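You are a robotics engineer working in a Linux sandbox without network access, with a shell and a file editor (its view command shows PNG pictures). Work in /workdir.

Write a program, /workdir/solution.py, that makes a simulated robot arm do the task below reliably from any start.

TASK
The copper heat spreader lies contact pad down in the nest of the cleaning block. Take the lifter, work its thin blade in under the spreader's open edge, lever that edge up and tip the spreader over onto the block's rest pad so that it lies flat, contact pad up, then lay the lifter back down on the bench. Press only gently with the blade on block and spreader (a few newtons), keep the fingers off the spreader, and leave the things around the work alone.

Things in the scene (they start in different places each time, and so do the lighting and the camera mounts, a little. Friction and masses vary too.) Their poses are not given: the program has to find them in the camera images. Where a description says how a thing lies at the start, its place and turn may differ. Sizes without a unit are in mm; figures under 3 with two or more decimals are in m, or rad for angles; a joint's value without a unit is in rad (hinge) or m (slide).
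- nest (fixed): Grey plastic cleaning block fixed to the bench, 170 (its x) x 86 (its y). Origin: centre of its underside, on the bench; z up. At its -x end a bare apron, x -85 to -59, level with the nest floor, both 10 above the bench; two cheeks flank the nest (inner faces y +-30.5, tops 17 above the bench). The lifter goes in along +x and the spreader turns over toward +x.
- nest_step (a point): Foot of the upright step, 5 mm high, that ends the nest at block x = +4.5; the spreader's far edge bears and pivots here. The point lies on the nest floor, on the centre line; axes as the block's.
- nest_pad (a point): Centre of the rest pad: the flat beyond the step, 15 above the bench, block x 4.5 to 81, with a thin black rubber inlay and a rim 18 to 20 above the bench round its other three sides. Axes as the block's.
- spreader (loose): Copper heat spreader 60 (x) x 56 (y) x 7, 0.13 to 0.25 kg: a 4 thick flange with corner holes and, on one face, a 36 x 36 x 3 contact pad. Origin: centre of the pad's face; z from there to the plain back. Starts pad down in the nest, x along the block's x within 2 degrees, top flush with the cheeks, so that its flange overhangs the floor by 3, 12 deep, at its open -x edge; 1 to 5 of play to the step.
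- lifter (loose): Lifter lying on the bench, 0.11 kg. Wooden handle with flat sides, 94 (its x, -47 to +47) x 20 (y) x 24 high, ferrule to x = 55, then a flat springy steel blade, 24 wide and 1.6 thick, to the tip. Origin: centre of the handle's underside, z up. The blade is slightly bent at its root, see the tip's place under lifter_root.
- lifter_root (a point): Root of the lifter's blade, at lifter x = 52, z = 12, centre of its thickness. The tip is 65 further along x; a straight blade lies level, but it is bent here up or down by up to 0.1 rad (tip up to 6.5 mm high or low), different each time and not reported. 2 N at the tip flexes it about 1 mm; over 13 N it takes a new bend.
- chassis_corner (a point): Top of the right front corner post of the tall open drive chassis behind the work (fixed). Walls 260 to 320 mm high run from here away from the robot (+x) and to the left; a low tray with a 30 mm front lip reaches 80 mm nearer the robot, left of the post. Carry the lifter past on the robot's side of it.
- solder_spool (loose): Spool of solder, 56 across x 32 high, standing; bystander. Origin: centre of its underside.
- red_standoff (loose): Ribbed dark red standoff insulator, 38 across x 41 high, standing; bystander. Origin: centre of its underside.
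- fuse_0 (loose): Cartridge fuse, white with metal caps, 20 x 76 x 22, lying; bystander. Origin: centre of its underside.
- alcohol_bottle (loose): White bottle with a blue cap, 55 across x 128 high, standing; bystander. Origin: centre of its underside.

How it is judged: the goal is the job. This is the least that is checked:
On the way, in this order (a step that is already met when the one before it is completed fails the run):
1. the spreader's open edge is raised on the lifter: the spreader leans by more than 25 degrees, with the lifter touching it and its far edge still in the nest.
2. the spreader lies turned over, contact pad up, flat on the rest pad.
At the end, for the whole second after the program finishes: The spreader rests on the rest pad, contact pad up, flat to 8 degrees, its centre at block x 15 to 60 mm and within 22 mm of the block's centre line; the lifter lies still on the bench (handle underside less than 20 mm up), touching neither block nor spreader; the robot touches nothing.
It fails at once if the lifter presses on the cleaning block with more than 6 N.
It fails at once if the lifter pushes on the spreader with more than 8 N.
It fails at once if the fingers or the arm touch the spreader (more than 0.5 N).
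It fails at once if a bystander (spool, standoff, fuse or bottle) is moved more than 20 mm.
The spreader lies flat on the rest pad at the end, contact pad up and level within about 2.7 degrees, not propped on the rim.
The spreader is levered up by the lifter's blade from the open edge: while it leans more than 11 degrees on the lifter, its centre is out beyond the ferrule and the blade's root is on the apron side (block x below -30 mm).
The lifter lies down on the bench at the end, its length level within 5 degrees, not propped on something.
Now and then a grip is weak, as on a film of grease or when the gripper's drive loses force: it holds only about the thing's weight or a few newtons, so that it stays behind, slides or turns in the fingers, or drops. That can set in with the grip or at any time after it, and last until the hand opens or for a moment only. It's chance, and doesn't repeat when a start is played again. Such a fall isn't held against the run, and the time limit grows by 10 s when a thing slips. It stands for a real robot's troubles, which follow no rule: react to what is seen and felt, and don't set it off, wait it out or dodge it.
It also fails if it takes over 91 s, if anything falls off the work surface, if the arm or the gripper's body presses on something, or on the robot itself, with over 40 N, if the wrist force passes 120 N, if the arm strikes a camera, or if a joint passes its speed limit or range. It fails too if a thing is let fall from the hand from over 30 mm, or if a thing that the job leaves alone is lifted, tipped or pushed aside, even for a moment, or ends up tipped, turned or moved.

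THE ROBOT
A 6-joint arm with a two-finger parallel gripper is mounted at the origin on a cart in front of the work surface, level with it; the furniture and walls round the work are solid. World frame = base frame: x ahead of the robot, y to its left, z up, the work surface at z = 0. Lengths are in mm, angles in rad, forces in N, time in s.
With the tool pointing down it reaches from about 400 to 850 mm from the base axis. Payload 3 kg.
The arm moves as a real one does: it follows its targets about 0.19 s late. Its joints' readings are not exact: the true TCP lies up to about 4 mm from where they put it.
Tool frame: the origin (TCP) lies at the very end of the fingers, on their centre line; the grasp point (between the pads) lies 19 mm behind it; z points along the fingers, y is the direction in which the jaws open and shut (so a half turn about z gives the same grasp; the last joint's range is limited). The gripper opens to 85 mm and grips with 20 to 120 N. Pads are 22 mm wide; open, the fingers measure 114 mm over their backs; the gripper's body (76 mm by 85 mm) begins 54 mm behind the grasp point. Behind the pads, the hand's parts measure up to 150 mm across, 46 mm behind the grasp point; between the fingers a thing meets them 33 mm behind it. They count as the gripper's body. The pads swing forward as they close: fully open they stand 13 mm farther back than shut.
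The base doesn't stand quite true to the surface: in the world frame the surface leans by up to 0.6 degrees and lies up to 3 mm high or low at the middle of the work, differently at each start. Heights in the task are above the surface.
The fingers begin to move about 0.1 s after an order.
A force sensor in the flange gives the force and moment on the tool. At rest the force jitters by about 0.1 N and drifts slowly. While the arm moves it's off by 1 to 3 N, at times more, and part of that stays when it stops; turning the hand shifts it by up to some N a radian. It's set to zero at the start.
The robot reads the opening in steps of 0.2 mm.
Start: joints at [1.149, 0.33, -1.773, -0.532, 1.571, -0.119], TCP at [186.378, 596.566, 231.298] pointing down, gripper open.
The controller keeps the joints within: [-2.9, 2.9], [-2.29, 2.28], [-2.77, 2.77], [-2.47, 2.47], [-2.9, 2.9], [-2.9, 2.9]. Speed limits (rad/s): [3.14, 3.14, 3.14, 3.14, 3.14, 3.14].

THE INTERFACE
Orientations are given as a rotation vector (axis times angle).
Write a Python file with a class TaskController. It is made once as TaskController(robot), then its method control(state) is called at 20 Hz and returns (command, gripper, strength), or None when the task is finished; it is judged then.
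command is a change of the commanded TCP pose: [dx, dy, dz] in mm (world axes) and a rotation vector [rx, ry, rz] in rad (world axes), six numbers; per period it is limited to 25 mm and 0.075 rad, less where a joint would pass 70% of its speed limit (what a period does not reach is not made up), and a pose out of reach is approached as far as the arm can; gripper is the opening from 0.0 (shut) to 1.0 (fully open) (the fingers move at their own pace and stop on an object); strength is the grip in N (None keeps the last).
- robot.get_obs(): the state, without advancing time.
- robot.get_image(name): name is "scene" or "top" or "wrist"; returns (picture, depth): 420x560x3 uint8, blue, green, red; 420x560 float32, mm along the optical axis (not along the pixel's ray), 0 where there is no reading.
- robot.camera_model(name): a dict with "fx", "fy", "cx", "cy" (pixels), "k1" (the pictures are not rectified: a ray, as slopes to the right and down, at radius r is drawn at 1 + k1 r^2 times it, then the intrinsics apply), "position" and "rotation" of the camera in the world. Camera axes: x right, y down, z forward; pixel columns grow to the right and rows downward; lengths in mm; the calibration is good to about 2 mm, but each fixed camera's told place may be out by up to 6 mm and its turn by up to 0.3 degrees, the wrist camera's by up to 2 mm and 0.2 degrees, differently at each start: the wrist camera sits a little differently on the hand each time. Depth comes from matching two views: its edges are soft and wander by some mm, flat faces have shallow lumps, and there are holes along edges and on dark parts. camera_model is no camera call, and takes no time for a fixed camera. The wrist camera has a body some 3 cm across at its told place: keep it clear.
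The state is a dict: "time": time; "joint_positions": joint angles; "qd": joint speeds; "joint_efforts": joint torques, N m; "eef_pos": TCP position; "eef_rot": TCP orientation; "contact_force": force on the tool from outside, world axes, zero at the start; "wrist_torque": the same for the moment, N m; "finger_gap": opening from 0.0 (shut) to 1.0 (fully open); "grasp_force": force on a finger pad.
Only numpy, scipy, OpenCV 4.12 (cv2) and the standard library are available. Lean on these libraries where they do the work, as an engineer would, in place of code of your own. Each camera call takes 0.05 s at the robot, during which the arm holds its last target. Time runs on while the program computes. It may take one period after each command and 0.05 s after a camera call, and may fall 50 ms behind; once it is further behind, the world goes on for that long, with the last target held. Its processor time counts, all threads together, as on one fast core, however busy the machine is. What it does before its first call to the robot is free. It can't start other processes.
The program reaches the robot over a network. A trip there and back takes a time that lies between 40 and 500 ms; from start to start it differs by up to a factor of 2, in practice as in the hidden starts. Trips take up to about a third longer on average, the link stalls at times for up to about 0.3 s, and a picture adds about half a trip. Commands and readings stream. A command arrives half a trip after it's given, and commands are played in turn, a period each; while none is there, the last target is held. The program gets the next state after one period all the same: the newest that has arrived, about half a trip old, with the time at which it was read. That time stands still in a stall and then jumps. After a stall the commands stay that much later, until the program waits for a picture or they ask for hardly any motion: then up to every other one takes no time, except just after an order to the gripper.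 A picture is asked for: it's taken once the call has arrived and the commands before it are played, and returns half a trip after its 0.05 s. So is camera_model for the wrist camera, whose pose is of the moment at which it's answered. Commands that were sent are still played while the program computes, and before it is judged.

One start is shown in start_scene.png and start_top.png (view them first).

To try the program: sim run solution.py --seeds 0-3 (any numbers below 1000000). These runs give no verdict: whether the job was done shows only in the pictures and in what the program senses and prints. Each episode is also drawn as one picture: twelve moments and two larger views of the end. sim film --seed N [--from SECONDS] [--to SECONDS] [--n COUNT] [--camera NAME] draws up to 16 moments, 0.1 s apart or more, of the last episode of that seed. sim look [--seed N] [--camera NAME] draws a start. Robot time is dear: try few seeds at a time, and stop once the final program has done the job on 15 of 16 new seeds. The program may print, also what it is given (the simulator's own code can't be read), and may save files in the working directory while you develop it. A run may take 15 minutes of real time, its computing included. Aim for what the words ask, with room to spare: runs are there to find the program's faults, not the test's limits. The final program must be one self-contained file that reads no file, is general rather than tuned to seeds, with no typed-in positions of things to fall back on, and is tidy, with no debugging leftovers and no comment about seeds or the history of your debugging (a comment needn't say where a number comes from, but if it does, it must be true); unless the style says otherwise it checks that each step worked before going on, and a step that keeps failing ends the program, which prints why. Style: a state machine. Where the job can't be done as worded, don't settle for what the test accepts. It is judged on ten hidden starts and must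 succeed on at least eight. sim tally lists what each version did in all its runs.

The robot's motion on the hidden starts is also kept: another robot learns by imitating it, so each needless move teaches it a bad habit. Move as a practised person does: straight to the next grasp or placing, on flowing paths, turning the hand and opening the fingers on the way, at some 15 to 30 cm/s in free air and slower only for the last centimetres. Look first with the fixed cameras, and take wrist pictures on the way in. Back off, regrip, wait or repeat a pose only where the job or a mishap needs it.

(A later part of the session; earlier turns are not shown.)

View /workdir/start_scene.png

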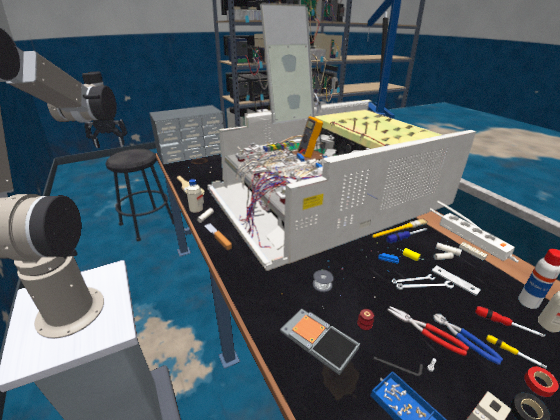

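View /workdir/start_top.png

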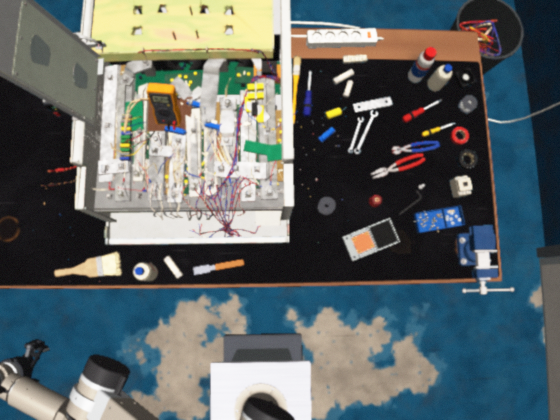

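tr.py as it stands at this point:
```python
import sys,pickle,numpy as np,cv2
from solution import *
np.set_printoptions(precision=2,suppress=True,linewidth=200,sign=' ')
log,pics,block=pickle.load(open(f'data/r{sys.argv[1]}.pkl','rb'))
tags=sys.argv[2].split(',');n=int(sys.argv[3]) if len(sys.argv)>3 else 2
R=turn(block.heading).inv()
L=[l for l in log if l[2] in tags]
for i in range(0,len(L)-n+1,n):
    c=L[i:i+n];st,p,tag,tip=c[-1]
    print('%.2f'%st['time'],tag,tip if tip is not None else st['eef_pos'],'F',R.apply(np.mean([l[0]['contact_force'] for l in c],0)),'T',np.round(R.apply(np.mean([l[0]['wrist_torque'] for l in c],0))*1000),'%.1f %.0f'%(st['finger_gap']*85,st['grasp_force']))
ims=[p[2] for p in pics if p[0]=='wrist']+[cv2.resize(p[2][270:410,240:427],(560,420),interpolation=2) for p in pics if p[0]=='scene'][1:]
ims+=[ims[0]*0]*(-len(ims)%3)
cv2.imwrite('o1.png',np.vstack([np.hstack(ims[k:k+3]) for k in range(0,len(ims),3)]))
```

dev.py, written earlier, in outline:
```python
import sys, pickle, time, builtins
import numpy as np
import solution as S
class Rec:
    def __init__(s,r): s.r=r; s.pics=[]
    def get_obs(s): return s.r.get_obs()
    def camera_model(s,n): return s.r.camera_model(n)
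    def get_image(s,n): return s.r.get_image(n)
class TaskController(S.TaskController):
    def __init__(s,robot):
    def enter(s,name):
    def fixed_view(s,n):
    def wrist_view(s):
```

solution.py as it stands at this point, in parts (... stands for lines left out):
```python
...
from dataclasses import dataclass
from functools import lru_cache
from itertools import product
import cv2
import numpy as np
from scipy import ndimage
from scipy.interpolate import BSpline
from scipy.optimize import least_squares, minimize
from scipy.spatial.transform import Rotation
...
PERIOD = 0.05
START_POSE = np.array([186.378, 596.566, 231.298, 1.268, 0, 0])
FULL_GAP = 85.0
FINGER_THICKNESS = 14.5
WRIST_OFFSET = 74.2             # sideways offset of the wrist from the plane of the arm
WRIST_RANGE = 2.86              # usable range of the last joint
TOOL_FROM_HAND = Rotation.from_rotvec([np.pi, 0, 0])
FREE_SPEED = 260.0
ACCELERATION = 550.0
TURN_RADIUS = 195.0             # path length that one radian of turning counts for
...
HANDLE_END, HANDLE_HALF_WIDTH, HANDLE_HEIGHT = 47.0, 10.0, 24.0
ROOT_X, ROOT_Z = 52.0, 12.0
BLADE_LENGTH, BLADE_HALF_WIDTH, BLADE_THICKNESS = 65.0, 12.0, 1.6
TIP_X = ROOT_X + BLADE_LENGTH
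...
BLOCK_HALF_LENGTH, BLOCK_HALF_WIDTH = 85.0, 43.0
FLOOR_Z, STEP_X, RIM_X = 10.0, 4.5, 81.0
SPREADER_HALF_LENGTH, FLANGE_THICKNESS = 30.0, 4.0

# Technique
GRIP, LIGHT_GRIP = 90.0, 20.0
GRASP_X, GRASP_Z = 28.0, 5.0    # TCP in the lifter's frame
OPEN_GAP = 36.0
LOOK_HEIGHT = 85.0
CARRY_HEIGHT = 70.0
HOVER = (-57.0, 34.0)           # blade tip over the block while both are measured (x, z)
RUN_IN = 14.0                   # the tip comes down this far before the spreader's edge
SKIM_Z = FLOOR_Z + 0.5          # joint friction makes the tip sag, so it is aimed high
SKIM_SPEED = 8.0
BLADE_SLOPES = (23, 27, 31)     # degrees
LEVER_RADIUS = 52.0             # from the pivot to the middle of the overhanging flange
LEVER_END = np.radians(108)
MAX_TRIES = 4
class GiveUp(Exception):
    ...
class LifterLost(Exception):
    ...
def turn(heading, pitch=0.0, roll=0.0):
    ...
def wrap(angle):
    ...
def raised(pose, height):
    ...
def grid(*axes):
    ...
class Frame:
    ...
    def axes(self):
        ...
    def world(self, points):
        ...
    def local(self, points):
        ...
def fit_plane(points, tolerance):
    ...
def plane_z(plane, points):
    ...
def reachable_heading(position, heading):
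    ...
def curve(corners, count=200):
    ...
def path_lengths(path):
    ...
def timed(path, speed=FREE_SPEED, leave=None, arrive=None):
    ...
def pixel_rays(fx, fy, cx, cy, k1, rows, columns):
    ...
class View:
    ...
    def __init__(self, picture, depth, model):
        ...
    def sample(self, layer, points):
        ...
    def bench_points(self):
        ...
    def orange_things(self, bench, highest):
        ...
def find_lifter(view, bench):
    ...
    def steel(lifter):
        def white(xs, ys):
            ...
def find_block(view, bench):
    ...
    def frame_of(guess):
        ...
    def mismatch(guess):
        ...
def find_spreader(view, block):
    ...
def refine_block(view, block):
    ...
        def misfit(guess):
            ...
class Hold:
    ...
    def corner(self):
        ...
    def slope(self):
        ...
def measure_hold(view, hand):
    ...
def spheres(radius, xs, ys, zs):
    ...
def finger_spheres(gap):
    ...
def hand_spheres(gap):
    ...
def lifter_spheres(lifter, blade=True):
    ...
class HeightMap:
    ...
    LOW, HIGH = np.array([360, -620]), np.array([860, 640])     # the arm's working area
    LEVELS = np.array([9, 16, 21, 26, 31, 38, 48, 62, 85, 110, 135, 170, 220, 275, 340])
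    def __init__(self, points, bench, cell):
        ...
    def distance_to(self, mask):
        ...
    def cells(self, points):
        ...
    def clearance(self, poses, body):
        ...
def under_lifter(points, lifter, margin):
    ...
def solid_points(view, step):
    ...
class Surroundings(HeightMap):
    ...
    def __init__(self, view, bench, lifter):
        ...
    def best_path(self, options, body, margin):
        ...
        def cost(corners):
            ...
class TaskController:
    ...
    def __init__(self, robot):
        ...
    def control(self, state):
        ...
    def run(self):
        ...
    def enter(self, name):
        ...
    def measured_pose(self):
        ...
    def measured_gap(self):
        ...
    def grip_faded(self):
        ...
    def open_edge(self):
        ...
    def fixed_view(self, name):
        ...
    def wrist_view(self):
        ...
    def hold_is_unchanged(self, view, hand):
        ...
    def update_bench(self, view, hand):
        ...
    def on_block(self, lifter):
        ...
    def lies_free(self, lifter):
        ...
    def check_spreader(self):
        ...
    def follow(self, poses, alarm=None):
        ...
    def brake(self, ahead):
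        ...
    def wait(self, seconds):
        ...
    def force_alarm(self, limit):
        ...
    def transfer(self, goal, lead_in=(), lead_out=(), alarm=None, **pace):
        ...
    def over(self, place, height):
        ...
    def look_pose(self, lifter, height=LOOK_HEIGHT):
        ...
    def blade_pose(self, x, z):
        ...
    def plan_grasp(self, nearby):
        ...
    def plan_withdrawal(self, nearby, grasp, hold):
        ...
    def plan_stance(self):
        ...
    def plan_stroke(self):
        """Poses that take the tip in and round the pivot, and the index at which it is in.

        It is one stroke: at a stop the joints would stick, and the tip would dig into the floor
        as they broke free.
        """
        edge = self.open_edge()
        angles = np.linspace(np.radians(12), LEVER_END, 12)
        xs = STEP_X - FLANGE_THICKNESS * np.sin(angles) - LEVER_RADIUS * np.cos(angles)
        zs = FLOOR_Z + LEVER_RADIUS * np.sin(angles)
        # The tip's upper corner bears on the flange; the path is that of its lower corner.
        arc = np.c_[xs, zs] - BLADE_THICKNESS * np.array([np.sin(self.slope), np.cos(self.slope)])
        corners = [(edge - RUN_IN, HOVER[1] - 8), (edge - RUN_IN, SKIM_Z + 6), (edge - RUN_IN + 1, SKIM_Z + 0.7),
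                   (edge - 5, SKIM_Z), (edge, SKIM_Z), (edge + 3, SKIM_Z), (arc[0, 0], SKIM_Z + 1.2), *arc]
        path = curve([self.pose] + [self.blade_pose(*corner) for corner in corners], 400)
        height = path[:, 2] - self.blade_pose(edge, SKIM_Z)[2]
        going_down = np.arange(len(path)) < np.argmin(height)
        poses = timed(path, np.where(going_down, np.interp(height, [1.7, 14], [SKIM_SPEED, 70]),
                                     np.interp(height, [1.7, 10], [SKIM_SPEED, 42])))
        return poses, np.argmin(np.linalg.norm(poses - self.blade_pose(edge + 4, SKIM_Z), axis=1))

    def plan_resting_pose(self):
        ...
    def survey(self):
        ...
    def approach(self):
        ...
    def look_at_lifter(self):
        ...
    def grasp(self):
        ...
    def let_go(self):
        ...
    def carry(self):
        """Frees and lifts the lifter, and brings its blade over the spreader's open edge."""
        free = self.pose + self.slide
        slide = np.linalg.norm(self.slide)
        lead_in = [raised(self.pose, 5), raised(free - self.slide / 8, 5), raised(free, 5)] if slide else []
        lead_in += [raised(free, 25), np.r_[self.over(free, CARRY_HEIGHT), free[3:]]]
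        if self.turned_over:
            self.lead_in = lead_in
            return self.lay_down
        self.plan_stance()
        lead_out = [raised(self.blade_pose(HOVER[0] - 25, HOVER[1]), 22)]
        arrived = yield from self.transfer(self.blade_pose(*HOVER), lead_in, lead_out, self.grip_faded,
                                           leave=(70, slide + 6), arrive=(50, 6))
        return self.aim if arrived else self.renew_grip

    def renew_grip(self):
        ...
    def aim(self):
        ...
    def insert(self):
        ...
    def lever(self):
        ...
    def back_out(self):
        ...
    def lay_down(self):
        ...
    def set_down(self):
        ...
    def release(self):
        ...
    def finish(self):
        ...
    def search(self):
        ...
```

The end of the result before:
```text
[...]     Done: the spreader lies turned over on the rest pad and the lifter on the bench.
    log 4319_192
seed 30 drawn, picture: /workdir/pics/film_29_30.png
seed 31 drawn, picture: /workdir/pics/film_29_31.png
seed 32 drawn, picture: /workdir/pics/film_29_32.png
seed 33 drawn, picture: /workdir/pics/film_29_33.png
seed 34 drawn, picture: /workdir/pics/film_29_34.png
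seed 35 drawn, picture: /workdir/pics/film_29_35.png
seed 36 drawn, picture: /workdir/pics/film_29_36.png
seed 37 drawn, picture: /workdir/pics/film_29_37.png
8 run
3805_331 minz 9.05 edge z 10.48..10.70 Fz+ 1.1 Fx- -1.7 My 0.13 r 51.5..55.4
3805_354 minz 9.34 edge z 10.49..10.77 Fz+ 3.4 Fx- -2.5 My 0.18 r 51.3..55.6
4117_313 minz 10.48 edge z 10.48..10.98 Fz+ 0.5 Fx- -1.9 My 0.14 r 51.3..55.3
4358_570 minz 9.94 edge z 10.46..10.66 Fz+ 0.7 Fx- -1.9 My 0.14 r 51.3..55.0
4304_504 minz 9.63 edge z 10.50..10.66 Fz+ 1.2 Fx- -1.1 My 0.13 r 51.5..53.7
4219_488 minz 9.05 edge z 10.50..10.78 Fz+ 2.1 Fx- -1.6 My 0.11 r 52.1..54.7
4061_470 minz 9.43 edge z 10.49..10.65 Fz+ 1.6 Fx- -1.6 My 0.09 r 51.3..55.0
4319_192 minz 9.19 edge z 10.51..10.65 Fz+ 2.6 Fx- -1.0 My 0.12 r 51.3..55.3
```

```bash
cd /workdir; python3 tr.py 3805_354 insert,lever 3 | head -28; python3 tr.py 4319_192 insert,lever 3 | sed -n 6,26p; python3 tr.py 4117_313 grasp,carry,release 3
```

View /workdir/o1.png

```text
11.59 insert [-64.05 -12.07  33.1 ] F [ 3.94 -2.21 -2.04] T [ -14. -402.   24.] 17.9 88
11.72 insert [-64.02 -12.06  33.11] F [ 3.8  -2.24 -2.03] T [ -15. -393.   19.] 17.9 88
11.88 insert [-63.88 -11.93  33.19] F [ 3.68 -2.32 -1.91] T [ -27. -390.   26.] 17.9 88
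12.01 insert [-61.7   -9.74  34.81] F [ 3.95 -2.33 -1.44] T [   8. -405.   17.] 17.9 88
12.17 insert [-63.16 -11.36  30.02] F [ 4.16 -2.47 -1.72] T [   6. -403.   19.] 17.9 88
12.34 insert [-66.63 -11.87  22.24] F [ 4.21 -2.29 -2.54] T [ -23. -379.   16.] 17.9 88
12.50 insert [-68.95 -11.93  17.05] F [ 4.22 -2.68 -2.49] T [ -20. -353.   25.] 17.9 88
12.64 insert [-69.58 -11.89  14.09] F [ 3.97 -2.64 -2.27] T [  -9. -371.   16.] 17.9 88
12.78 insert [-69.59 -12.09  12.35] F [ 4.21 -2.7  -1.94] T [ -11. -372.   29.] 17.9 88
12.93 insert [-69.82 -12.55  10.95] F [ 4.28 -2.93 -1.66] T [ -12. -358.   26.] 17.9 88
13.10 insert [-70.1  -13.     9.72] F [ 4.26 -2.62  0.02] T [  58. -343.   37.] 17.9 88
13.25 insert [-69.3  -12.06   9.78] F [ 3.69 -3.32  0.61] T [ -48. -297.   29.] 17.9 88
13.38 insert [-67.82 -10.58  10.64] F [ 3.75 -2.8  -1.48] T [ -29. -338.   21.] 17.9 88
13.46 insert [-66.09 -10.44  11.05] F [ 4.35 -2.57 -2.26] T [ -19. -351.   17.] 17.9 88
13.69 insert [-62.76 -11.5   10.88] F [ 3.85 -2.43 -1.72] T [  -5. -362.   30.] 17.9 88
13.83 insert [-61.48 -11.76  10.73] F [ 3.32 -2.67 -1.47] T [ -20. -350.   28.] 17.9 88
14.00 insert [-60.17 -11.85  10.62] F [ 3.18 -2.77 -1.75] T [ -15. -353.   39.] 17.9 88
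14.13 insert [-59.18 -11.86  10.56] F [ 3.16 -2.8  -1.89] T [ -15. -356.   29.] 17.9 88
14.28 insert [-57.85 -12.02  10.54] F [ 2.83 -2.71 -1.27] T [ -20. -290.   31.] 17.9 88
14.43 lever [-56.76 -11.99  10.49] F [ 2.1  -2.75 -0.97] T [ -21. -224.   27.] 17.9 88
14.58 lever [-55.62 -11.94  10.5 ] F [ 1.9  -2.99 -1.27] T [ -15. -224.   43.] 17.9 88
14.73 lever [-54.49 -11.89  10.57] F [ 1.63 -2.3  -1.49] T [ -14. -195.   20.] 17.9 88
14.89 lever [-53.07 -12.05  10.72] F [ 2.36 -2.29 -1.86] T [   5. -193.   25.] 17.9 88
15.04 lever [-51.94 -12.01  10.9 ] F [ 3.16 -2.69 -2.3 ] T [  -9. -228.   24.] 17.9 88
15.18 lever [-50.96 -11.98  11.1 ] F [ 3.36 -2.54 -2.84] T [  -4. -241.   25.] 17.9 88
15.33 lever [-49.69 -12.18  11.43] F [ 3.1  -2.41 -2.69] T [   9. -232.   19.] 17.9 88
15.48 lever [-49.04 -12.37  11.51] F [ 3.24 -2.6  -3.1 ] T [  12. -246.   33.] 17.9 88
15.64 lever [-48.98 -13.    11.1 ] F [ 3.09 -2.53 -2.69] T [  49. -289.   22.] 17.9 88
12.66 insert [-65.37 -11.56  26.1 ] F [ 1.79  6.29 -1.38] T [  58. -347.   25.] 17.9 88
12.78 insert [-67.72 -11.93  21.01] F [ 1.92  6.28 -1.73] T [  53. -336.    7.] 17.9 88
12.94 insert [-70.16 -12.06  15.72] F [ 1.37  6.71 -1.15] T [  61. -322.   15.] 17.9 88
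13.11 insert [-70.82 -11.95  13.04] F [ 1.94  6.72 -0.94] T [  57. -341.   23.] 17.9 88
13.24 insert [-70.98 -12.32  11.59] F [ 2.24  6.83 -0.45] T [  45. -337.   25.] 17.9 88
13.39 insert [-71.3  -12.8   10.23] F [ 2.02  6.86 -0.44] T [  73. -343.   29.] 17.9 88
13.55 insert [-71.54 -13.12   9.19] F [ 1.57  7.19  1.18] T [ 105. -294.   42.] 17.9 88
13.68 insert [-69.84 -11.41  10.19] F [ 1.5   6.42  0.41] T [  32. -318.    4.] 17.9 88
13.84 insert [-68.08  -9.88  11.09] F [ 1.06  6.51 -1.47] T [  85. -328.    0.] 17.9 88
13.97 insert [-66.18 -10.46  11.1 ] F [ 1.34  6.3  -1.35] T [  59. -330.   11.] 17.9 88
14.15 insert [-63.92 -11.55  10.77] F [ 1.44  6.38 -1.42] T [  79. -326.   10.] 17.9 88
14.29 insert [-62.6  -11.83  10.65] F [ 1.64  6.7  -1.01] T [  76. -322.   13.] 17.9 88
14.45 insert [-61.33 -11.9   10.58] F [ 1.61  6.71 -0.61] T [  56. -329.   10.] 17.9 88
14.60 insert [-60.18 -11.89  10.55] F [ 1.33  6.52 -0.89] T [  81. -314.    9.] 17.9 88
14.75 lever [-58.84 -12.07  10.54] F [ 1.62  6.76 -0.95] T [  86. -306.   22.] 17.9 88
14.86 lever [-58.05 -12.04  10.51] F [ 1.47  6.74 -0.68] T [  70. -253.    8.] 17.9 88
15.05 lever [-56.59 -11.98  10.55] F [ 1.48  7.1  -0.5 ] T [  76. -247.   10.] 17.9 88
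15.20 lever [-55.44 -11.93  10.63] F [ 1.26  6.65 -0.47] T [  66. -239.    4.] 17.9 88
15.33 lever [-54.25 -12.09  10.75] F [ 1.14  6.22 -0.93] T [  57. -225.    9.] 17.9 88
15.50 lever [-52.99 -12.06  10.89] F [ 0.91  6.82 -1.45] T [  92. -211.    7.] 17.9 88
15.64 lever [-51.92 -12.01  11.07] F [ 0.92  6.96 -1.85] T [  82. -223.    8.] 17.9 88
5.23 grasp [ 503.57    9.01   90.57] F [-3.36 -0.66 -0.28] T [ 12. -41. -27.] 36.0 0
5.35 grasp [ 503.62    8.97   90.57] F [-3.45 -0.55 -0.14] T [  2. -20. -28.] 36.0 0
5.53 grasp [ 503.71    8.87   90.44] F [-3.6  -0.57  0.25] T [  5. -20. -35.] 36.0 0
5.67 grasp [ 504.61    7.67   88.67] F [-3.47 -0.53  0.65] T [ -2. -26. -27.] 36.0 0
5.83 grasp [ 507.51    2.87   79.7 ] F [-3.01 -0.37  1.35] T [  3. -16. -38.] 36.0 0
5.99 grasp [507.42  -2.76  58.42] F [-3.43 -0.47  0.13] T [ -6. -32. -17.] 36.0 0
6.13 grasp [506.87  -4.53  38.27] F [-3.64 -0.51  0.67] T [-12. -50. -32.] 36.0 0
6.29 grasp [505.05  -4.75  22.45] F [-3.36 -0.16  0.09] T [-10. -34. -11.] 36.0 0
6.42 grasp [503.63  -4.86  14.62] F [-3.54 -0.08 -0.34] T [-10. -25. -35.] 36.0 0
6.58 grasp [502.89  -4.93  11.01] F [-3.54 -0.98  0.56] T [ -6. -36. -44.] 36.0 0
6.72 grasp [502.76  -4.99  10.34] F [-3.43 -0.59  0.45] T [ -3. -33. -13.] 26.4 0
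6.72 grasp [502.76  -4.99  10.34] F [-3.55 -0.55  0.47] T [ -9. -23. -10.] 26.4 0
7.02 carry [-224.64   12.08   11.09] F [-3.71 -0.18  3.4 ] T [ 46.  27. -23.] 17.7 88
7.18 carry [-224.65   12.08   11.09] F [-3.65 -0.07  3.22] T [ 42.  27. -23.] 17.7 88
7.34 carry [-224.64   12.09   11.04] F [-3.8  -1.1   9.06] T [-115.   52.  -10.] 17.7 90
7.48 carry [-224.64   12.09   11.05] F [-3.93 -2.36 16.8 ] T [-341.   79.  -13.] 17.7 90
7.64 carry [-225.02   10.37   15.07] F [-3.2  -0.37 -2.22] T [ -9.  -4. -24.] 17.7 88
7.78 carry [-224.96    9.62   28.67] F [-2.85  0.57 -2.14] T [ -8.   7. -13.] 17.7 88
7.92 carry [-219.97    7.83   48.67] F [-4.69  0.54 -1.34] T [ 36.  94. -26.] 17.7 88
8.07 carry [-199.97    2.28   59.91] F [-5.64 -0.12 -1.63] T [-13.  63. -31.] 17.7 88
8.24 carry [-162.92   -2.87   60.46] F [-4.26 -0.21 -0.65] T [ 29. -92. -38.] 17.7 88
8.38 carry [-129.74   -7.9    56.55] F [-3.27 -0.4  -1.  ] T [  41. -199.  -38.] 17.7 88
8.54 carry [-96.39 -11.33  54.56] F [-4.25 -0.83 -0.8 ] T [  18. -314.  -37.] 17.7 88
18.10 release [-115.06  -76.62   27.07] F [-3.09  0.36 -0.58] T [  -9. -146.  -50.] 17.7 89
18.24 release [ 474.56 -126.09   15.53] F [-3.86  0.63 -0.73] T [-17. -25. -38.] 17.7 89
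18.41 release [ 474.24 -124.51   12.07] F [-2.87  0.58 -0.95] T [ -9. -24. -43.] 17.7 89
18.55 release [ 474.19 -123.95   11.39] F [-2.99  0.69 -0.97] T [ -2. -28. -48.] 17.7 89
18.68 release [ 474.24 -123.76   11.31] F [-3.05  1.05  0.34] T [-14. -27. -36.] 33.4 0
18.82 release [ 474.16 -123.67   11.22] F [-2.87  1.08  0.67] T [-15. -37. -25.] 36.0 0
19.00 release [ 474.03 -123.59   11.14] F [-2.89  1.21  0.47] T [-13. -34. -28.] 36.0 0
19.14 release [ 473.89 -123.53   13.92] F [-3.03  1.05 -0.46] T [  4. -30. -34.] 36.0 0
19.29 release [ 474.11 -123.21   26.56] F [-3.24  1.06 -0.88] T [ -6. -22. -32.] 36.0 0
19.44 release [ 475.16 -120.96   47.94] F [-3.8   0.89 -0.31] T [  7. -26. -44.] 36.0 0
```

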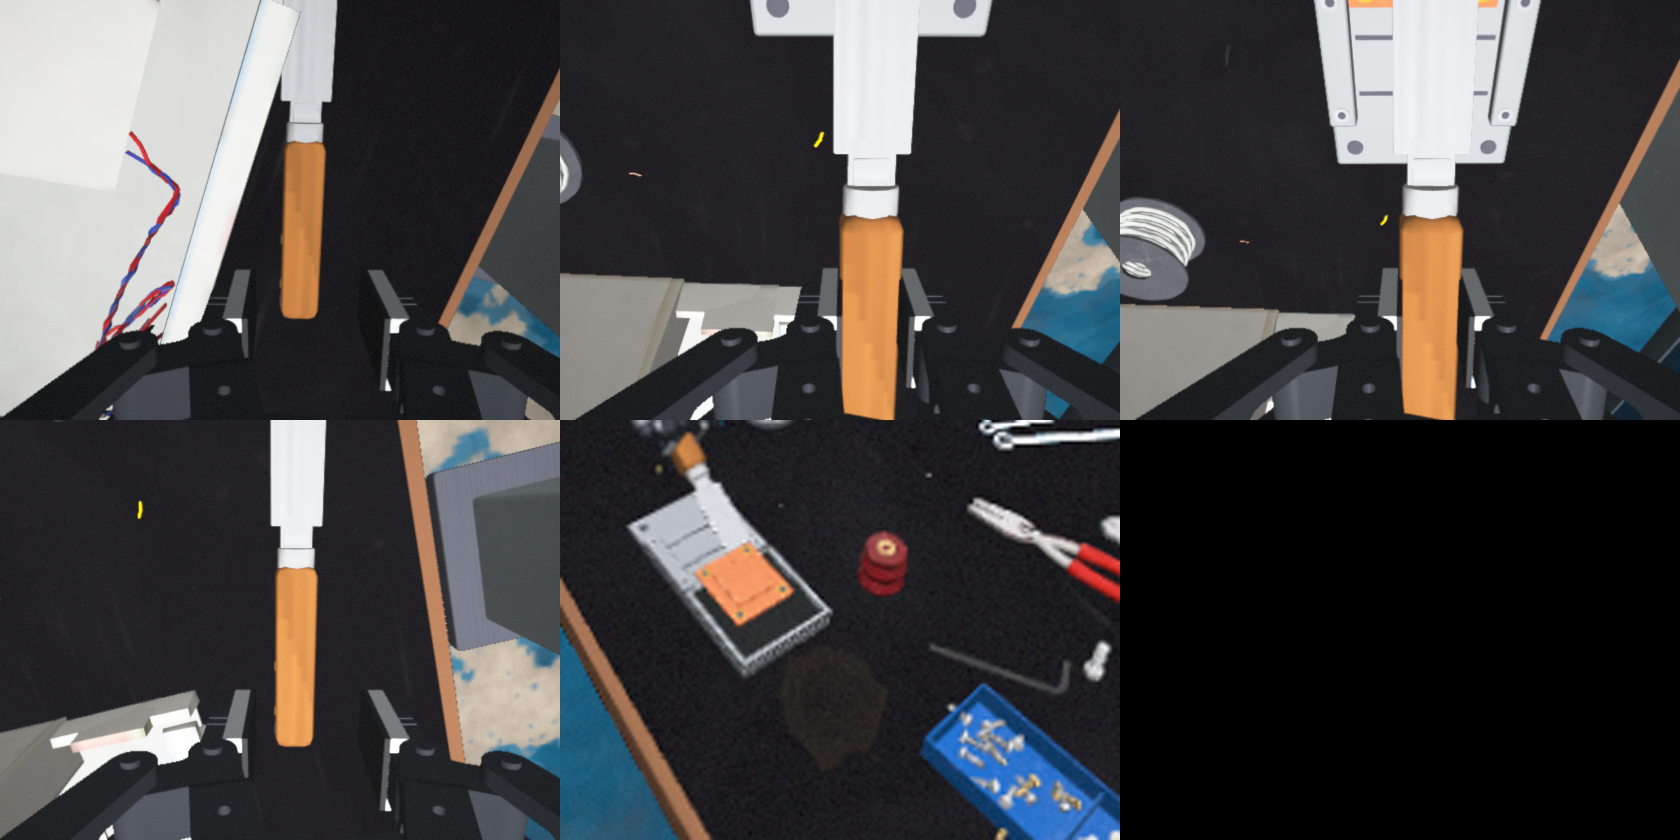

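```bash
cd /workdir; cat > bias.py <<'E'
import sys,pickle,numpy as np
from solution import *
np.set_printoptions(precision=2,suppress=True,linewidth=200,sign=' ')
for k in sys.argv[1:]:
    log,pics,block=pickle.load(open(f'data/r{k}.pkl','rb'))
    p=[p for p in pics if p[1]=='aim'][-1];hand=p[5]
    idx=[i for i,l in enumerate(log) if l[2]=='insert'];i0=[i for i in idx if i-1 not in idx][-1]
    cmd=log[i0-1][1]
    L=[l for l in log[i0:] if l[2] in('insert','lever')]
    T=np.array([l[3] for l in L]);F=np.array([l[0]['contact_force'][2] for l in L]);k0=(T[:,2]<20)&(T[:,0]<-62);
    z=T[k0,2];f=F[k0]
    zs=np.arange(8,12,.05);e=[np.var(f-2.1*np.maximum(z0-z,0)) for z0 in zs]
    v=View(p[2],p[3],p[4]);h=measure_hold(v,hand);loc=block.local(v.points)
    ap=v.valid&(loc[...,0]>-82)&(loc[...,0]<-62)&(np.abs(loc[...,1])<40)&(np.abs(loc[...,2]-10)<2);ap=ndimage.binary_erosion(ndimage.binary_closing(ap),iterations=4)
    be=v.valid&(v.brightness<90)&(np.abs(loc[...,2])<4)&(np.hypot(loc[...,0]+75,loc[...,1])<90)
    pl=fit_plane(loc[ap],.6);pb=fit_plane(loc[be],.8)
    bl=h.lifter.local(hand.local(v.points));m=v.valid&(np.abs(bl[...,1])<8)&(np.abs(bl[...,2]-12)<10)
    prof=[np.median((bl[...,2]-12.8+np.tan(h.bend)*(bl[...,0]-52))[m&(np.abs(bl[...,0]-x)<3)]) if (m&(np.abs(bl[...,0]-x)<3)).any() else np.nan for x in range(68,116,7)]
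    print(k,'z0 %.2f (minz %.1f)'%(zs[np.argmin(e)],z.min()),'hand-cmd',hand.origin-cmd[:3],'next',log[i0+1][0]['eef_pos']-cmd[:3],'bend %.3f'%h.bend,'apron L/R %.2f %.2f'%tuple(np.median(loc[ap&(s*loc[...,1]>0)][:,2]) if (ap&(s*loc[...,1]>0)).any() else np.nan for s in(1,-1)),'bench %.2f'%plane_z(pb,np.array([-65,-12])),pb[:2]*100,np.array(prof))
E
python3 bias.py $(grep ' log ' all.txt | awk '{print $2}')
```

```text
4184_600 z0 9.60 (minz 9.1) hand-cmd [-1.04  0.51 -0.64] next [-1.05  0.54 -0.71] bend -0.074 apron L/R 9.90 10.10 bench -0.16 [ 0.44 -0.3 ] [-0.03  0.04  0.02  0.06 -0.01  0.    0.03]
4185_399 z0 9.90 (minz 8.7) hand-cmd [-0.08  0.09 -0.01] next [-0.04  0.05 -0.01] bend 0.019 apron L/R 10.20 9.89 bench -0.38 [-0.29  0.82] [ 0.01  0.01 -0.04 -0.01 -0.01  0.05 -0.02]
3966_410 z0 10.15 (minz 9.1) hand-cmd [-0.08  0.03 -0.01] next [-0.07  0.01 -0.02] bend -0.025 apron L/R 10.29 9.94 bench -0.05 [ 1.13  1.11] [ 0.03 -0.   -0.02 -0.02  0.01 -0.01 -0.05]
3942_387 z0 10.25 (minz 9.8) hand-cmd [ 0.39  0.41 -0.21] next [ 0.38  0.43 -0.25] bend -0.070 apron L/R 10.10 9.93 bench -0.21 [ 1.44  0.37] [-0.03 -0.   -0.06  0.03  0.06  0.01  0.03]
4024_676 z0 10.05 (minz 9.7) hand-cmd [-0.11  0.27  0.04] next [-0.07  0.12  0.01] bend -0.059 apron L/R 10.12 9.88 bench -0.33 [-0.25  0.54] [ 0.03 -0.01 -0.01  0.06 -0.   -0.02 -0.02]
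4153_527 z0 10.10 (minz 8.5) hand-cmd [-0.03  0.02  0.04] next [-0.01 -0.    0.02] bend -0.013 apron L/R 10.24 9.81 bench -0.28 [ 0.38  0.93] [-0.02 -0.03  0.04  0.03 -0.05 -0.03  0.01]
3886_450 z0 10.50 (minz 9.7) hand-cmd [-0.02 -0.02  0.02] next [-0.02 -0.01  0.01] bend 0.084 apron L/R 10.25 9.85 bench -0.26 [ 0.76  0.92] [ 0.01  0.02  0.06 -0.03 -0.05 -0.04 -0.01]
3965_366 z0 10.15 (minz 8.6) hand-cmd [ 0.07 -0.08  0.14] next [ 0.07 -0.1   0.13] bend 0.072 apron L/R 10.20 9.88 bench -0.22 [ 1.12  0.36] [-0.02 -0.03 -0.01  0.02 -0.04 -0.   -0.04]
3805_331 z0 9.85 (minz 9.0) hand-cmd [-0.01 -0.03  0.05] next [-0.01 -0.03  0.02] bend -0.055 apron L/R 10.24 9.75 bench -0.25 [ 1.68  1.02] [-0.03 -0.05 -0.02  0.02 -0.01 -0.    0.05]
3805_354 z0 11.00 (minz 9.3) hand-cmd [-0.13  0.21  0.03] next [-0.09  0.07 -0.  ] bend 0.032 apron L/R 10.25 9.76 bench -0.38 [ 0.6   0.91] [-0.04 -0.01  0.02 -0.03 -0.02 -0.03  0.02]
4117_313 z0 8.00 (minz 10.8) hand-cmd [-0.05  0.04  0.  ] next [-0.01  0.01  0.01] bend -0.071 apron L/R 10.17 9.85 bench -0.30 [ 0.86  0.74] [-0.05  0.01  0.03  0.08 -0.02  0.04  0.03]
4358_570 z0 10.55 (minz 9.9) hand-cmd [ 0.12 -0.1   0.13] next [ 0.12 -0.11  0.12] bend -0.055 apron L/R 9.87 10.21 bench -0.16 [ 1.  -0.5] [-0.03 -0.06 -0.02  0.03  0.04 -0.01 -0.01]
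4304_504 z0 10.60 (minz 9.6) hand-cmd [-0.28  0.12 -0.13] next [-0.25  0.1  -0.14] bend 0.020 apron L/R 9.97 10.05 bench -0.16 [ 0.73 -0.12] [-0.   -0.03  0.   -0.02 -0.01  0.05  0.  ]
4219_488 z0 10.40 (minz 9.0) hand-cmd [ 0.11 -0.    0.11] next [ 0.12 -0.04  0.1 ] bend -0.065 apron L/R 10.06 9.96 bench -0.24 [ 0.49  0.15] [ 0.06 -0.02 -0.02 -0.01  0.02  0.04 -0.05]
4061_470 z0 10.40 (minz 9.4) hand-cmd [ 0.37 -0.2   0.31] next [ 0.38 -0.24  0.29] bend -0.075 apron L/R 9.92 10.11 bench -0.21 [ 1.16 -0.32] [-0.04  0.05  0.02  0.01  0.01 -0.    0.04]
4319_192 z0 10.60 (minz 9.2) hand-cmd [-0.1   0.04 -0.01] next [-0.08  0.01 -0.01] bend 0.061 apron L/R 9.95 10.10 bench -0.09 [ 1.94 -0.33] [ 0.01  0.04 -0.02  0.01 -0.02 -0.   -0.01]
```

```bash
cd /workdir; python3 - <<'E'
s=open('solution.py').read()
def R(a,b):
    global s
    assert s.count(a)==1,(s.count(a),a)
    s=s.replace(a,b)
R("HOVER = (-57.0, 34.0)           # blade tip over the block while both are measured (x, z)","HOVER_X, HOVER_Z = -55.0, 34.0  # blade tip over the block while both are measured")
R('''        lead_out = [raised(self.blade_pose(HOVER[0] - 25, HOVER[1]), 22)]
        arrived = yield from self.transfer(self.blade_pose(*HOVER), lead_in''','''        hover_x = HOVER_X + GRASP_X + self.hold.lifter.origin[0]    # keeps the apron in view
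        lead_out = [self.blade_pose(hover_x - 25, HOVER_Z + 22)]
        arrived = yield from self.transfer(self.blade_pose(hover_x, HOVER_Z), lead_in''')
R("(edge - RUN_IN, HOVER[1] - 8)","(edge - RUN_IN, HOVER_Z - 6)")
R("SKIM_Z + 0.7)","SKIM_Z + 1)")
open('solution.py','w').write(s)
E
cat > inj.tpl <<'E'
import sys
sys.path.insert(0,'/workdir')
import dev
TAG,DELAY,DUR,GAP=__ARGS__
class TaskController(dev.TaskController):
    n=0;over=False
    def control(s,st):
        act=not s.over and s.n>DELAY*20
        if act or (s.over and s.hold and s.n<(DELAY+DUR+1)*20):
            if st['finger_gap']*85>12: st=dict(st,grasp_force=88.)
        r=super().control(st)
        if s.n or s.tag==TAG: s.n+=1
        if r is None: return r
        if act:
            if s.n>(DELAY+DUR)*20 or r[1]>0: s.over=True
            else: r=(r[0],GAP/85,r[2])
        return r
E
mk(){ sed "s/__ARGS__/$2/" inj.tpl > inj$1.py; }
mk A "'carry',0.05,0.9,23"; mk B "'carry',1.5,0.4,23"; mk C "'carry',1.0,99,19.85"; mk D "'lever',0.8,99,19.8"
i=40; for k in A B C D; do sim run inj$k.py --seeds $i > inj$k.txt & i=$((i+1)); done; wait; cat inj?.txt | cut -c1-200
```

```text
seed 40: ran (2.53 s, 0.14 s of it while the program computed)
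  peaks (forces smoothed over 0.04 s; joint_speed as a share of its limit): {'wrist_N': 0.02, 'joint_speed': 0.0}
  printed:
    0.0 survey [186.38 596.57 231.3    1.27] 
    1.0 approach [186.38 596.57 231.3    1.27] 
    Traceback (most recent call last):
      File "/workdir/dev.py", line 25, in control
        try: r=super().control(st)
               ~~~~~~~~~~~~~~~^^^^
      File "/workdir/solution.py", line 473, in control
        target = next(self.steps, None)
      File "/workdir/solution.py", line 487, in run
        step = yield from step()
               ^^^^^^^^^^^^^^^^^
      File "/workdir/solution.py", line 731, in approach
        yield from self.transfer(self.look_pose(self.lifter))
                                 ~~~~~~~~~~~~~~^^^^^^^^^^^^^
      File "/workdir/solution.py", line 609, in look_pose
        place = self.over(lifter.world([GRASP_X - 12, 0, 0]), height)
    TypeError: 'bool' object is not callable
    log 4089_570
seed 40 drawn, picture: /workdir/pics/film_33_40.png
1 run
seed 41: ran (2.45 s, 0.16 s of it while the program computed)
  peaks (forces smoothed over 0.04 s; joint_speed as a share of its limit): {'wrist_N': 0.02, 'joint_speed': 0.0}
  printed:
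    0.0 survey [186.38 596.57 231.3    1.27] 
    0.9 approach [186.38 596.57 231.3    1.27] 
    Traceback (most recent call last):
      File "/workdir/dev.py", line 25, in control
        try: r=super().control(st)
               ~~~~~~~~~~~~~~~^^^^
      File "/workdir/solution.py", line 473, in control
        target = next(self.steps, None)
      File "/workdir/solution.py", line 487, in run
        step = yield from step()
               ^^^^^^^^^^^^^^^^^
      File "/workdir/solution.py", line 731, in approach
        yield from self.transfer(self.look_pose(self.lifter))
                                 ~~~~~~~~~~~~~~^^^^^^^^^^^^^
      File "/workdir/solution.py", line 609, in look_pose
        place = self.over(lifter.world([GRASP_X - 12, 0, 0]), height)
    TypeError: 'bool' object is not callable
    log 4013_333
seed 41 drawn, picture: /workdir/pics/film_30_41.png
1 run
seed 42: ran (2.35 s, 0.15 s of it while the program computed)
  peaks (forces smoothed over 0.04 s; joint_speed as a share of its limit): {'wrist_N': 0.04, 'joint_speed': 0.0}
  printed:
    0.0 survey [186.38 596.57 231.3    1.27] 
    0.9 approach [186.38 596.57 231.3    1.27] 
    Traceback (most recent call last):
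      File "/workdir/dev.py", line 25, in control
        try: r=super().control(st)
               ~~~~~~~~~~~~~~~^^^^
      File "/workdir/solution.py", line 473, in control
        target = next(self.steps, None)
      File "/workdir/solution.py", line 487, in run
        step = yield from step()
               ^^^^^^^^^^^^^^^^^
      File "/workdir/solution.py", line 731, in approach
        yield from self.transfer(self.look_pose(self.lifter))
                                 ~~~~~~~~~~~~~~^^^^^^^^^^^^^
      File "/workdir/solution.py", line 609, in look_pose
        place = self.over(lifter.world([GRASP_X - 12, 0, 0]), height)
    TypeError: 'bool' object is not callable
    log 3977_713
seed 42 drawn, picture: /workdir/pics/film_32_42.png
1 run
seed 43: ran (2.55 s, 0.17 s of it while the program computed)
  peaks (forces smoothed over 0.04 s; joint_speed as a share of its limit): {'wrist_N': 0.02, 'joint_speed': 0.0}
  printed:
    0.0 survey [186.38 596.57 231.3    1.27] 
    1.1 approach [186.38 596.57 231.3    1.27] 
    Traceback (most recent call last):
      File "/workdir/dev.py", line 25, in control
        try: r=super().control(st)
               ~~~~~~~~~~~~~~~^^^^
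      File "/workdir/solution.py", line 473, in control
        target = next(self.steps, None)
      File "/workdir/solution.py", line 487, in run
        step = yield from step()
               ^^^^^^^^^^^^^^^^^
      File "/workdir/solution.py", line 731, in approach
        yield from self.transfer(self.look_pose(self.lifter))
                                 ~~~~~~~~~~~~~~^^^^^^^^^^^^^
      File "/workdir/solution.py", line 609, in look_pose
        place = self.over(lifter.world([GRASP_X - 12, 0, 0]), height)
    TypeError: 'bool' object is not callable
    log 4247_226
seed 43 drawn, picture: /workdir/pics/film_31_43.png
1 run
```

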